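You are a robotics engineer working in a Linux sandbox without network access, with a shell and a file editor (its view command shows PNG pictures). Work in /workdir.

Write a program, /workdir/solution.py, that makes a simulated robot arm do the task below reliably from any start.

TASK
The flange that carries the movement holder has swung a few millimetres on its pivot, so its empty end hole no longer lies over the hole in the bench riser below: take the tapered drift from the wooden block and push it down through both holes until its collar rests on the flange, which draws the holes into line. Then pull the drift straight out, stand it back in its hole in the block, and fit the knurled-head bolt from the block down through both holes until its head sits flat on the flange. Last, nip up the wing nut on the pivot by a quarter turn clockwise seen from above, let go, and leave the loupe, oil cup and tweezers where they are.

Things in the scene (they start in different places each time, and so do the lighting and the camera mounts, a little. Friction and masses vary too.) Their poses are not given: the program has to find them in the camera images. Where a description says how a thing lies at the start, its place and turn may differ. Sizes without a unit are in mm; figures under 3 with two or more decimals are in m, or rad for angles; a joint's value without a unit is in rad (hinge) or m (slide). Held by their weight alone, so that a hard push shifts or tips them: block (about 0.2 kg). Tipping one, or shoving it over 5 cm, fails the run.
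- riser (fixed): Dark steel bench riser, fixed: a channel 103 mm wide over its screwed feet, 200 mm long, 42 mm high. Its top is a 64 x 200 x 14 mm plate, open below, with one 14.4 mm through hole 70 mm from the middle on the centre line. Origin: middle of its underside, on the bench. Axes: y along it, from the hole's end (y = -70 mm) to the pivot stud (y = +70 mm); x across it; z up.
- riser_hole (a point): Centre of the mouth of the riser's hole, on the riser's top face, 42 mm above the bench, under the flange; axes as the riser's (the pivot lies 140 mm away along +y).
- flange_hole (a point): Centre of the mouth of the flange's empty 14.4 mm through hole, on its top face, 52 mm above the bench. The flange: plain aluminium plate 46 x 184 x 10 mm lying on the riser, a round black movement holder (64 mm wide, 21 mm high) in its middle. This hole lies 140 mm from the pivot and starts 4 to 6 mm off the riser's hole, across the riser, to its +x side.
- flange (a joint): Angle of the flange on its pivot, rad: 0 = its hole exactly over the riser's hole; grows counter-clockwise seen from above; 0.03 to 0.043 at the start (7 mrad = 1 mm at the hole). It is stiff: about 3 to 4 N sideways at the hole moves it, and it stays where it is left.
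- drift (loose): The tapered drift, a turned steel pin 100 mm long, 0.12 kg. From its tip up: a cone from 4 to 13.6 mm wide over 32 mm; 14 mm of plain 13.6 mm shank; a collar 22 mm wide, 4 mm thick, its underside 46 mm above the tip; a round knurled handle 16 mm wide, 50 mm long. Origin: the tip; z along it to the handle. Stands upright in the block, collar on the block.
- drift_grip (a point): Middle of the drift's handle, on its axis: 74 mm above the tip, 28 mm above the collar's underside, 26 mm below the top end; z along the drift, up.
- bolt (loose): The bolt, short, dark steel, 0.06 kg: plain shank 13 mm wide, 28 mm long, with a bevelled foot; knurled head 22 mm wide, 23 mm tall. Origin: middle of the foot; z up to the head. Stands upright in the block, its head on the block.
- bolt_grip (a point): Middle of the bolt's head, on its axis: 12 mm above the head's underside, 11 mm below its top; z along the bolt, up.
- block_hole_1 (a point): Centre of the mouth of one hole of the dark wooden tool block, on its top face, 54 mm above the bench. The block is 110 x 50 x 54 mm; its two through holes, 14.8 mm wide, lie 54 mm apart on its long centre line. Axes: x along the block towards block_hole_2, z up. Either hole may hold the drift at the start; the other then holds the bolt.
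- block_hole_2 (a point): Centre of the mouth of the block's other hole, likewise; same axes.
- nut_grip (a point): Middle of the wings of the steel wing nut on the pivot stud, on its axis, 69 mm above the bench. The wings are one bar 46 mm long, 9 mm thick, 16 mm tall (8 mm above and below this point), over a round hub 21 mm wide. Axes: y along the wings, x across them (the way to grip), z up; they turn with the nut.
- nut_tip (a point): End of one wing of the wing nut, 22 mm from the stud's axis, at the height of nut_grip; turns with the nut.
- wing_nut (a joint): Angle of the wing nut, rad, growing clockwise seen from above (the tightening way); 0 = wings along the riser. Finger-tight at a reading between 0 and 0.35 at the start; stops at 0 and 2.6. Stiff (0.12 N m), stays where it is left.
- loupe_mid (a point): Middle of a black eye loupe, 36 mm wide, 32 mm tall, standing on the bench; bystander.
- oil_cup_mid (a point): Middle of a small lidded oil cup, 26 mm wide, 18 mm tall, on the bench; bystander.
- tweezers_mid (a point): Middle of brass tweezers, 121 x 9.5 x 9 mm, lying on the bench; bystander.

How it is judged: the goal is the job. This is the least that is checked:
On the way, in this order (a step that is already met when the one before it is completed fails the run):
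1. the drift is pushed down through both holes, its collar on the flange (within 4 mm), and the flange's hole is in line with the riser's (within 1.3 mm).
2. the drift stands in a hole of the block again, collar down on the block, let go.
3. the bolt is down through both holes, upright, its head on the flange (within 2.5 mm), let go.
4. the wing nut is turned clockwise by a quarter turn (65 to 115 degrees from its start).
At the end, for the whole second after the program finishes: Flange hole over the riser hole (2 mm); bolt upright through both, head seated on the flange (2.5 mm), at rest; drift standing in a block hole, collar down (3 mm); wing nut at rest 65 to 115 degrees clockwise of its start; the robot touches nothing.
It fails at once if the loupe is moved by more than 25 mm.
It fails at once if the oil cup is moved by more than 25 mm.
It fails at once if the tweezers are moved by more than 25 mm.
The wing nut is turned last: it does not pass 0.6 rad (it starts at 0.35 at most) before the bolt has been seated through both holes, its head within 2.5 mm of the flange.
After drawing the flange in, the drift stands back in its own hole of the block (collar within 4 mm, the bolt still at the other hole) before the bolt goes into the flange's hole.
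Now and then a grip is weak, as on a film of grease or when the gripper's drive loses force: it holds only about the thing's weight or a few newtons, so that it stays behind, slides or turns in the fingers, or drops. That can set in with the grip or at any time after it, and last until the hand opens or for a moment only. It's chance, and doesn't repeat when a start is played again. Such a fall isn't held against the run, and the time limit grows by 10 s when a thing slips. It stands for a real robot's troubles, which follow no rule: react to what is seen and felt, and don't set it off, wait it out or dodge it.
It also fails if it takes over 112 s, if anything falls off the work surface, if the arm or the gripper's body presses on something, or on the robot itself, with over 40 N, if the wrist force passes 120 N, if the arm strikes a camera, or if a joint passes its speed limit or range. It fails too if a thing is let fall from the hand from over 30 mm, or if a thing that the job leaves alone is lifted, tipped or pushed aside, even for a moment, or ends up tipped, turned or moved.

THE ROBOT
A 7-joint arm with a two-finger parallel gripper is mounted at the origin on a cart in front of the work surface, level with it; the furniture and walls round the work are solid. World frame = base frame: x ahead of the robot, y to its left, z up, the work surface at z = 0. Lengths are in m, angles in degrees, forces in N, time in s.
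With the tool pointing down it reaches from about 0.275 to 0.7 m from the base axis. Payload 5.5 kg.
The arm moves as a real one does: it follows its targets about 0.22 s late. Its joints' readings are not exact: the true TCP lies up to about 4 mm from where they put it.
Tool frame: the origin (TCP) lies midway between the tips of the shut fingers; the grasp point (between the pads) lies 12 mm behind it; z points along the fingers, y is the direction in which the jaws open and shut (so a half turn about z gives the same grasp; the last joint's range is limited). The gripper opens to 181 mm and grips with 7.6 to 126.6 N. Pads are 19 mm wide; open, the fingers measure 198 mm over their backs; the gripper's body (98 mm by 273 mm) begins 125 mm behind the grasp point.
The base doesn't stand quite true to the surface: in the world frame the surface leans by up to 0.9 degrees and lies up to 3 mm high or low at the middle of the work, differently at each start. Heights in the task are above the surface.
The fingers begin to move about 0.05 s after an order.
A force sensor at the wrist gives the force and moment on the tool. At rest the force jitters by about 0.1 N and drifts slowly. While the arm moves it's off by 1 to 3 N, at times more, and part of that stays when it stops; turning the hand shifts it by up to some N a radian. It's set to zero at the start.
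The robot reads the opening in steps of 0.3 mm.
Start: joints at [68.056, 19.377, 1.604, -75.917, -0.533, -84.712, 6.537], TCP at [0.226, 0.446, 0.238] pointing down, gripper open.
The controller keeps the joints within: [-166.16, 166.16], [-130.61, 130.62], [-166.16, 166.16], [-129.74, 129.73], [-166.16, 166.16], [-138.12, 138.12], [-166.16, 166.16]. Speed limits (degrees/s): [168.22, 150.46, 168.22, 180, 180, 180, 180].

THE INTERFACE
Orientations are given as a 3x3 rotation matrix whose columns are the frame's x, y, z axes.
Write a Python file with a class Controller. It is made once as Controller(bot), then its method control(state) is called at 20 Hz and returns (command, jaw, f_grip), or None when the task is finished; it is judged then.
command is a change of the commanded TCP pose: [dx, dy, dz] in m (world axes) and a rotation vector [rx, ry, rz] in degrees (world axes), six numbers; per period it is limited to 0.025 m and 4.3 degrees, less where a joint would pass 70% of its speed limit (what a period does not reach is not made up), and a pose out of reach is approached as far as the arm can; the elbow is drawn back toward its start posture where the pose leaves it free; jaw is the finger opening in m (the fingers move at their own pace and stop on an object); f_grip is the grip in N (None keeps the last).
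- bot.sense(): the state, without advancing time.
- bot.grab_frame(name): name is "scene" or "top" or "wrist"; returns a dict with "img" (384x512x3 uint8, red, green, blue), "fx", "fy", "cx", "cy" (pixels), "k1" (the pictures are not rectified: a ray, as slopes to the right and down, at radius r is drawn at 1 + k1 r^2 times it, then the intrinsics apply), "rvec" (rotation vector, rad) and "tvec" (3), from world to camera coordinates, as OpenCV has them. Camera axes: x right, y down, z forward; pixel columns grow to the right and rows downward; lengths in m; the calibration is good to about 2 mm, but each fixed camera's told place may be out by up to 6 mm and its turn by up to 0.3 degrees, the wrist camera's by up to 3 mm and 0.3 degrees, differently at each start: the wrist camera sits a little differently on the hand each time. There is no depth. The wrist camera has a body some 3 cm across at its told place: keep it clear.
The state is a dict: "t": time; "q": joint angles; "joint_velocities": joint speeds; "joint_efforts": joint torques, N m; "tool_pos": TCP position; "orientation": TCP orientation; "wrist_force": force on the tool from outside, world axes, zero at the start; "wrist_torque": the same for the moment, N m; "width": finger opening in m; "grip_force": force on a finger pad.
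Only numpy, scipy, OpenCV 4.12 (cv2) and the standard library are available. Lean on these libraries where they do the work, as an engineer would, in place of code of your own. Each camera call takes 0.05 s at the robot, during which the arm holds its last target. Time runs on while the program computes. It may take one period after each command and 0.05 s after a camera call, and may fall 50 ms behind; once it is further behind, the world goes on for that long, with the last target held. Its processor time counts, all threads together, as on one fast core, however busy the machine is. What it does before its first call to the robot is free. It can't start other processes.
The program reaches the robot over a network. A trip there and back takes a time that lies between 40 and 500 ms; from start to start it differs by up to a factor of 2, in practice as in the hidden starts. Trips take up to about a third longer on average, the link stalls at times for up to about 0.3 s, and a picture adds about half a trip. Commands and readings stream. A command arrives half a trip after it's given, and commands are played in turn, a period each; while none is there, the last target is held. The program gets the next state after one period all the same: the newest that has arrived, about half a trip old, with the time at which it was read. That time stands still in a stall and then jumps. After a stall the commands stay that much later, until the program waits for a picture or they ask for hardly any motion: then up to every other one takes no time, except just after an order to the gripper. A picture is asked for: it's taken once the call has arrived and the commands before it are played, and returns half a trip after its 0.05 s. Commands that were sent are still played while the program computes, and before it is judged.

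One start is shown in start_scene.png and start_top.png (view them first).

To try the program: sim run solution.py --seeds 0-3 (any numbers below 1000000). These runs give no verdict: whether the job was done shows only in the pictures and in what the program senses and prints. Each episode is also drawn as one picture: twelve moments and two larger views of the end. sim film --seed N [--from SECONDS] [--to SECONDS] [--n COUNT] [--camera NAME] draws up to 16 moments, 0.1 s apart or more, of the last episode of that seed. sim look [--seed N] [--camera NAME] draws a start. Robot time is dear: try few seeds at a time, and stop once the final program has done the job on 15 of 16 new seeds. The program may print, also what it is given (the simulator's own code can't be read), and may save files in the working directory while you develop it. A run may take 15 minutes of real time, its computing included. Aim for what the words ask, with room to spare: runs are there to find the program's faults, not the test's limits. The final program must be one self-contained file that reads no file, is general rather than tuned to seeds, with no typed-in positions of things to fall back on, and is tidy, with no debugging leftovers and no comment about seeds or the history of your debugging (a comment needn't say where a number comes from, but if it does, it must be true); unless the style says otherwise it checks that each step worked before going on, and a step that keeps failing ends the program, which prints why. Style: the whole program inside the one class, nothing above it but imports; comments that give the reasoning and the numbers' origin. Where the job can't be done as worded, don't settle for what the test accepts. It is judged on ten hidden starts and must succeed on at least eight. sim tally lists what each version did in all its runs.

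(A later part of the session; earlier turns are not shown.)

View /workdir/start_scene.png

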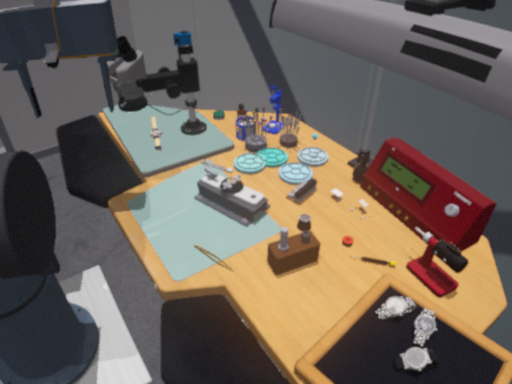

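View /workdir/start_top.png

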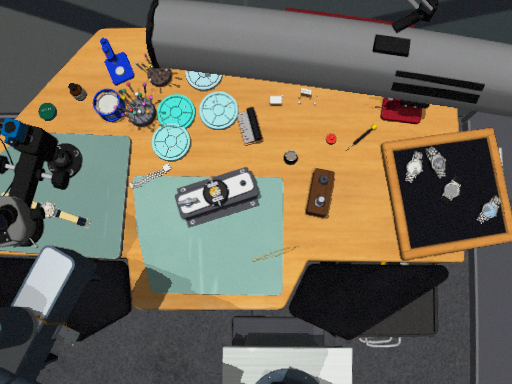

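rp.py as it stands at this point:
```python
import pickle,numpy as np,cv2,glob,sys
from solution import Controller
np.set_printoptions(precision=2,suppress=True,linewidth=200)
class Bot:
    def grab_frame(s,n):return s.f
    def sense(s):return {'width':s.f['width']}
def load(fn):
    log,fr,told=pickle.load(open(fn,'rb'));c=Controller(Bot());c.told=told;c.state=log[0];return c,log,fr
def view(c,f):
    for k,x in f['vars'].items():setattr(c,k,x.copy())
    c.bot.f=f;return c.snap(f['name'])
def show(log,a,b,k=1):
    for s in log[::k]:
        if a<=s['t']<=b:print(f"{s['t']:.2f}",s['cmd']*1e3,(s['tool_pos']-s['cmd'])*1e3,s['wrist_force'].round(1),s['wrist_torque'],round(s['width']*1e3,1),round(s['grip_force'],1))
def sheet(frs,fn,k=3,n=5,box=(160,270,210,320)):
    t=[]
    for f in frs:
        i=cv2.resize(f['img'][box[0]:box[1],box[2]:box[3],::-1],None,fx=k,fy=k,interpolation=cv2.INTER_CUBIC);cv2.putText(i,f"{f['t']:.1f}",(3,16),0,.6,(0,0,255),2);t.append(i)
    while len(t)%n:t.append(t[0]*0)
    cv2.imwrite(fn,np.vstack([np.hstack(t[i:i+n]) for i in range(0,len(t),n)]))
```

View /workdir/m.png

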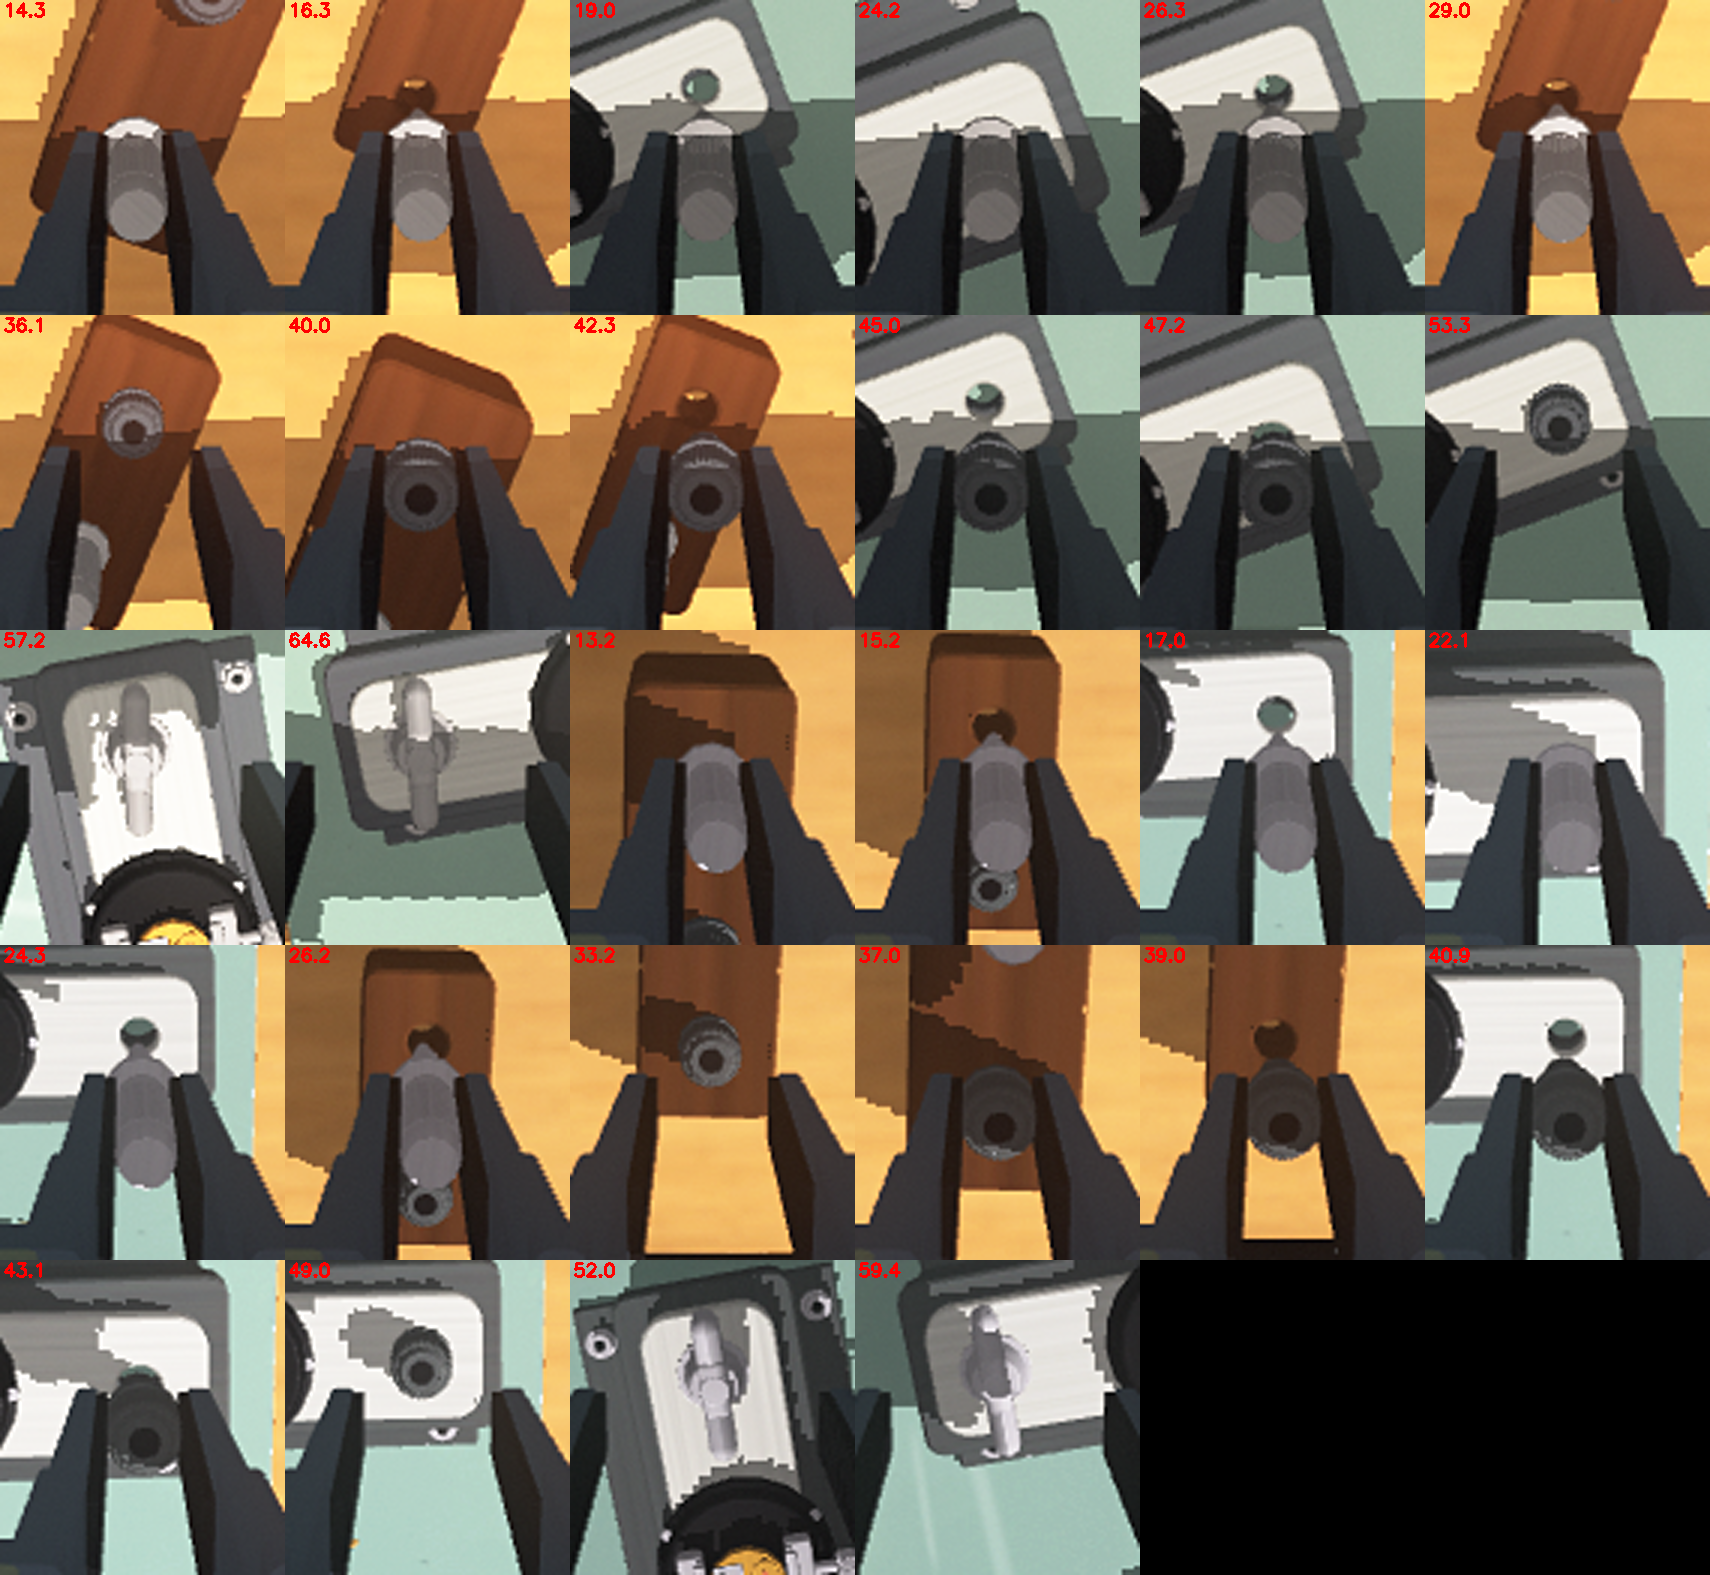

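```bash
cd /workdir; python3 -c "
from rp import *
c,log,fr=load('d/r_219201655.pkl')
show(log,52.4,61,3)
print(fr[-1]['vars']['riser'],fr[-1]['vars']['pos'])
for s in log:
  if 22.6<s['t']<24.3:print(round(s['t'],2),s['q'],s['joint_efforts'])
a=[fr[-2],fr[-1]]+load('d/r_219201790.pkl')[2][-2:]
sheet(a,'m.png',k=6,n=4,box=(170,240,230,290))
"; sim film --seed 20 --from 53 --to 58.5 --n 8 --camera wrist
```

View /workdir/m.png

```text
52.56 [448.77 204.17 100.7 ] [0.3  0.18 3.95] [-0. -0.  0.] [-0.    0.01 -0.  ] 60.1 0.0
52.72 [448.77 204.17  91.96] [ 0.27  0.38 12.72] [-0.3  0.1  0.1] [ 0.    0.01 -0.  ] 60.1 0.0
52.87 [448.77 204.17  80.85] [ 0.17  0.32 23.81] [-0.3  0.   0. ] [ 0.  0. -0.] 44.8 0.0
52.98 [448.77 204.17  70.22] [ 1.    0.77 33.4 ] [-0.1 -0.1  0.4] [-0.01  0.03  0.  ] 31.8 0.0
53.17 [448.77 204.17  62.89] [ 4.72  2.85 34.36] [0.7 0.5 0.6] [ 0.03 -0.05 -0.  ] 29.9 0.0
53.29 [448.77 204.17  61.24] [ 2.26  1.55 26.25] [-0.4 -0.3 -0. ] [-0.01  0.03 -0.  ] 29.9 0.0
53.48 [448.77 204.17  61.24] [ 0.67  0.61 12.61] [-0.2  0.3 -0.3] [-0.    0.01 -0.01] 29.9 0.0
53.60 [448.77 204.17  61.24] [0.21 0.33 5.66] [-0.3  0.1 -0.1] [-0.    0.01  0.  ] 29.9 0.0
53.76 [448.77 204.17  61.24] [0.09 0.22 1.6 ] [-0.2  0.   0.1] [ 0.    0.01 -0.01] 29.9 0.0
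53.92 [448.77 204.17  61.24] [-0.01  0.15  0.8 ] [-0.2 -0.1  0. ] [-0.    0.01 -0.  ] 29.9 0.0
54.07 [448.77 204.17  61.24] [-0.81 -0.34  0.17] [-0.2 -0.2  0. ] [0. 0. 0.] 29.9 0.0
54.20 [448.77 204.17  61.24] [-1.67 -0.85 -0.46] [-0.1  0.1 -0. ] [0.01 0.   0.  ] 29.9 0.0
54.33 [448.77 204.17  61.24] [-1.35 -1.24 -0.8 ] [29.5 -8.6 -5.6] [-2.57 -8.38 -0.12] 21.3 14.3
54.50 [448.77 204.17  61.24] [ 1.19 -1.5  -0.7 ] [12.3 -5.6 -8.6] [-1.62 -3.38 -0.11] 16.5 28.3
54.65 [448.77 204.17  61.24] [ 1.17 -1.5  -0.7 ] [12.8 -4.6 -8.2] [-1.27 -3.51 -0.12] 16.5 28.4
54.82 [448.77 204.17  61.24] [ 1.2  -1.51 -0.73] [11.5 -4.8 -6.4] [-1.37 -3.19 -0.11] 16.5 28.6
54.96 [448.77 204.17  61.24] [ 1.2  -1.49 -0.74] [10.6 -5.1 -5.8] [-1.46 -2.97 -0.12] 16.5 28.6
55.11 [448.77 204.17  61.24] [ 1.21 -1.48 -0.75] [10.1 -5.8 -5.1] [-1.63 -2.73 -0.11] 16.5 28.7
55.27 [448.77 204.17  61.24] [ 1.21 -1.45 -0.77] [ 8.4 -6.6 -3.5] [-1.84 -2.23  0.03] 16.5 28.9
55.41 [448.77 204.17  61.24] [ 1.16 -1.45 -0.79] [ 7.2 -6.5 -2. ] [-1.82 -1.97  0.09] 16.5 29.1
55.56 [448.77 204.17  61.24] [ 1.08 -1.42 -0.8 ] [ 6.8 -6.5 -1.7] [-1.85 -1.73  0.1 ] 16.5 29.1
55.72 [448.77 204.17  61.24] [ 0.97 -1.38 -0.81] [ 5.5 -6.7 -1.1] [-1.76 -1.54  0.1 ] 16.5 29.1
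55.88 [448.77 204.17  61.24] [ 0.82 -1.32 -0.84] [ 5.1 -6.4 -0.7] [-1.64 -1.33  0.12] 16.5 29.2
55.99 [448.77 204.17  61.24] [ 0.71 -1.26 -0.85] [ 4.8 -5.3 -0.8] [-1.52 -1.15  0.12] 16.5 29.2
56.17 [448.77 204.17  61.24] [ 0.53 -1.15 -0.88] [ 3.3 -4.9  1.1] [-1.32 -0.86  0.13] 16.2 29.3
56.32 [448.77 204.17  61.24] [ 0.39 -1.02 -0.9 ] [ 2.9 -4.1  1.1] [-1.12 -0.64  0.14] 16.2 29.4
56.42 [448.77 204.17  61.24] [ 0.3  -0.92 -0.91] [ 1.9 -3.9  1.9] [-0.96 -0.49  0.14] 16.2 29.4
56.62 [448.77 204.17  61.24] [ 0.15 -0.74 -0.93] [ 1.6 -2.8  2.1] [-0.65 -0.25  0.14] 16.2 29.5
56.77 [448.77 204.17  61.24] [ 0.07 -0.57 -0.94] [ 0.5 -1.7  2.3] [-0.39 -0.09  0.14] 16.2 29.5
56.88 [448.77 204.17  61.24] [ 0.01 -0.46 -0.97] [ 0.3 -1.5  2.9] [-0.21  0.02  0.15] 16.2 29.5
57.02 [448.77 204.17  61.24] [-0.03 -0.31 -0.97] [ 0.3 -0.3  3.4] [0.01 0.11 0.14] 16.2 29.6
57.22 [448.77 204.17  61.24] [-0.06 -0.12 -0.98] [0.  0.5 2.8] [0.27 0.19 0.15] 16.2 29.6
57.37 [448.77 204.17  61.24] [-0.07 -0.01 -0.99] [-0.4  1.2  3.1] [0.45 0.24 0.15] 16.2 29.6
57.51 [448.77 204.17  61.24] [-0.05  0.07 -0.99] [-0.3  1.6  3.2] [0.59 0.26 0.15] 16.2 29.6
57.62 [448.77 204.17  61.24] [-0.1   0.09 -0.98] [1.9 3.4 2.5] [ 1.16 -0.41  0.15] 16.2 29.5
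57.83 [448.77 204.17  61.24] [-0.12  0.2  -0.97] [ 3.7 -0.1  1.7] [ 0.09 -0.86  0.13] 16.2 29.4
57.94 [448.77 204.17  61.24] [-0.07  0.23 -1.22] [-0.1 -1.8 23.6] [-0.33  0.04  0.14] 16.5 31.7
58.12 [448.77 204.17  61.24] [ 0.08  0.34 -0.87] [-7.4 -9.1 -4.8] [-2.39  2.27  0.11] 16.5 28.7
58.27 [448.77 204.17  61.24] [ 0.07  0.32 -0.87] [-6.5 -8.9 -3.9] [-2.26  2.04  0.11] 16.5 28.8
58.38 [448.77 204.17  62.45] [ 0.3   0.88 -1.77] [ 0.3 -0.4 -0.3] [-0.03  0.03  0.01] 22.3 0.0
58.58 [448.77 204.17  76.38] [  0.12   1.18 -15.01] [ 0.6 -0.3 -0.2] [0.   0.   0.02] 29.9 0.0
58.71 [448.77 204.17  94.96] [  0.17   0.73 -33.19] [ 0.6 -0.1 -0. ] [-0.   -0.01  0.02] 29.9 0.0
58.86 [448.77 204.17 104.24] [  0.87   0.63 -41.55] [ 0.6 -0.3 -0.2] [0.01 0.01 0.01] 29.9 0.0
59.02 [448.77 204.17 104.24] [ -3.85  -2.25 -34.52] [ 0.  -0.9 -1.2] [-0.07  0.1   0.02] 29.9 0.0
59.17 [448.77 204.17 104.24] [ -0.82  -0.37 -15.57] [ 0.8 -0.1  0.2] [ 0.02 -0.03  0.01] 29.9 0.0
59.33 [448.77 204.17 104.24] [ 0.8   0.71 -3.17] [ 0.4 -0.1  0.6] [ 0.   -0.01  0.01] 45.2 0.0
[ 0.45  0.06  0.05  0.02 -0.   -0.    0.    0.   -0.01 -0.02] [0.45 0.2  0.1 ]
22.65 [  18.09   23.66   -4.31 -101.5     2.08  -54.81   12.94] [ 13.56 -24.54 -21.95   7.05   5.36   0.21  -0.89]
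22.71 [  18.09   23.66   -4.31 -101.5     2.08  -54.81   12.94] [ 13.62 -24.52 -21.99   7.12   5.35   0.22  -0.9 ]
22.76 [  18.1    23.66   -4.31 -101.5     2.08  -54.81   12.94] [ 13.65 -24.51 -22.03   7.18   5.35   0.18  -0.87]
22.81 [  18.1    23.66   -4.31 -101.5     2.08  -54.81   12.94] [ 13.65 -24.5  -22.04   7.2    5.34   0.15  -0.87]
22.86 [  18.1    23.66   -4.31 -101.5     2.08  -54.81   12.93] [ 13.78 -25.25 -22.13   7.55   5.35   0.01  -0.87]
22.9 [  18.1    23.66   -4.31 -101.5     2.08  -54.81   12.93] [ 13.83 -27.35 -22.25   8.43   5.36  -0.41  -0.88]
22.95 [  18.1    23.66   -4.32 -101.5     2.08  -54.81   12.93] [ 13.85 -34.12 -22.37  11.11   5.31  -1.81  -0.87]
23.0 [  18.11   23.66   -4.32 -101.5     2.08  -54.81   12.93] [ 13.77 -46.66 -22.47  16.21   5.22  -4.65  -0.86]
23.05 [  18.12   23.66   -4.33 -101.49    2.08  -54.83   12.93] [ 13.65 -65.34 -22.65  24.     4.96  -7.71  -0.81]
23.08 [  18.12   23.66   -4.33 -101.49    2.08  -54.92   12.93] [ 13.16 -80.6  -23.21  30.58   4.75  -8.1   -0.79]
23.14 [  18.14   23.64   -4.34 -101.45    2.08  -55.08   12.93] [ 13.57 -93.47 -23.9   34.52   4.33 -11.25  -0.71]
23.21 [  18.14   23.54   -4.34 -101.32    2.09  -55.47   12.93] [  14.46 -104.07  -24.47   38.43    3.6   -11.22   -0.55]
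23.25 [  18.15   23.42   -4.34 -101.17    2.08  -55.8    12.93] [  14.37 -104.45  -24.59   38.2     3.01  -11.35   -0.46]
23.3 [  18.15   23.22   -4.35 -100.94    2.08  -56.29   12.93] [  14.53 -101.63  -24.     38.33    2.16   -9.91   -0.28]
23.34 [  18.16   23.02   -4.36 -100.72    2.08  -56.77   12.93] [ 14.58 -98.46 -23.29  39.4    1.38  -9.03  -0.12]
23.4 [  18.16   22.69   -4.37 -100.38    2.08  -57.5    12.93] [ 14.64 -94.86 -22.45  41.43   0.18  -7.81   0.12]
23.44 [  18.16   22.43   -4.38 -100.12    2.08  -58.06   12.93] [ 14.68 -93.03 -22.03  42.65  -0.79  -6.98   0.31]
23.48 [ 18.16  22.22  -4.38 -99.89   2.08 -58.53  12.93] [ 14.71 -97.83 -21.81  46.32  -2.18  -6.98   0.6 ]
23.54 [ 18.16  21.76  -4.38 -99.33   2.09 -59.6   12.97] [  14.11 -100.    -20.85   47.47   -5.61   -5.3     0.97]
23.57 [ 18.16  21.57  -4.38 -99.09   2.09 -60.01  13.02] [ 13.78 -97.99 -20.26  46.89  -7.05  -4.72   0.83]
23.58 [ 18.16  21.44  -4.38 -98.92   2.09 -60.27  13.05] [ 13.51 -96.16 -19.81  46.41  -8.01  -4.63   0.85]
23.58 [ 18.16  21.44  -4.38 -98.92   2.09 -60.27  13.05] [ 13.51 -96.16 -19.81  46.41  -8.01  -4.63   0.85]
23.58 [ 18.16  21.44  -4.38 -98.92   2.09 -60.27  13.05] [ 13.51 -96.16 -19.81  46.41  -8.01  -4.63   0.85]
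23.81 [ 18.16  19.78  -4.38 -96.77   1.73 -63.53  13.3 ] [  6.86 -77.33  -8.89  43.69  -7.63  -4.68   0.87]
23.86 [ 18.16  19.5   -4.38 -96.38   1.66 -64.14  13.35] [  5.13 -71.87  -5.74  41.3   -7.6   -4.15   0.9 ]
23.89 [ 18.16  19.35  -4.38 -96.16   1.63 -64.47  13.37] [  4.06 -68.75  -3.79  40.04  -7.55  -4.09   0.86]
23.91 [ 18.17  19.29  -4.38 -96.06   1.62 -64.61  13.38] [  3.55 -67.85  -2.81  39.78  -7.55  -4.11   0.89]
24.0 [ 18.17  19.07  -4.38 -95.73   1.56 -65.13  13.42] [  0.46 -75.75   2.7   43.58  -7.68  -4.75   0.88]
24.06 [ 18.16  19.    -4.38 -95.58   1.54 -65.44  13.44] [ -2.24 -86.56   6.91  46.92  -7.74  -4.76   0.88]
24.1 [ 18.17  18.95  -4.38 -95.44   1.51 -65.69  13.46] [ -4.34 -90.27  10.23  47.01  -7.75  -4.58   0.87]
24.15 [ 18.16  18.87  -4.38 -95.26   1.49 -65.98  13.48] [ -6.94 -89.66  14.36  45.55  -7.72  -4.52   0.88]
24.2 [ 18.16  18.77  -4.38 -95.07   1.47 -66.24  13.49] [ -9.55 -85.37  17.32  43.72  -7.63  -4.38   0.88]
24.23 [ 18.16  18.72  -4.37 -94.98   1.46 -66.36  13.5 ] [-10.92 -82.76  16.84  43.05  -7.58  -4.35   0.88]
24.27 [ 18.17  18.62  -4.32 -94.85   1.44 -66.54  13.51] [-13.59 -78.58  14.86  42.46  -7.64  -4.34   0.9 ]
picture: /workdir/pics/part_0_20.png
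```

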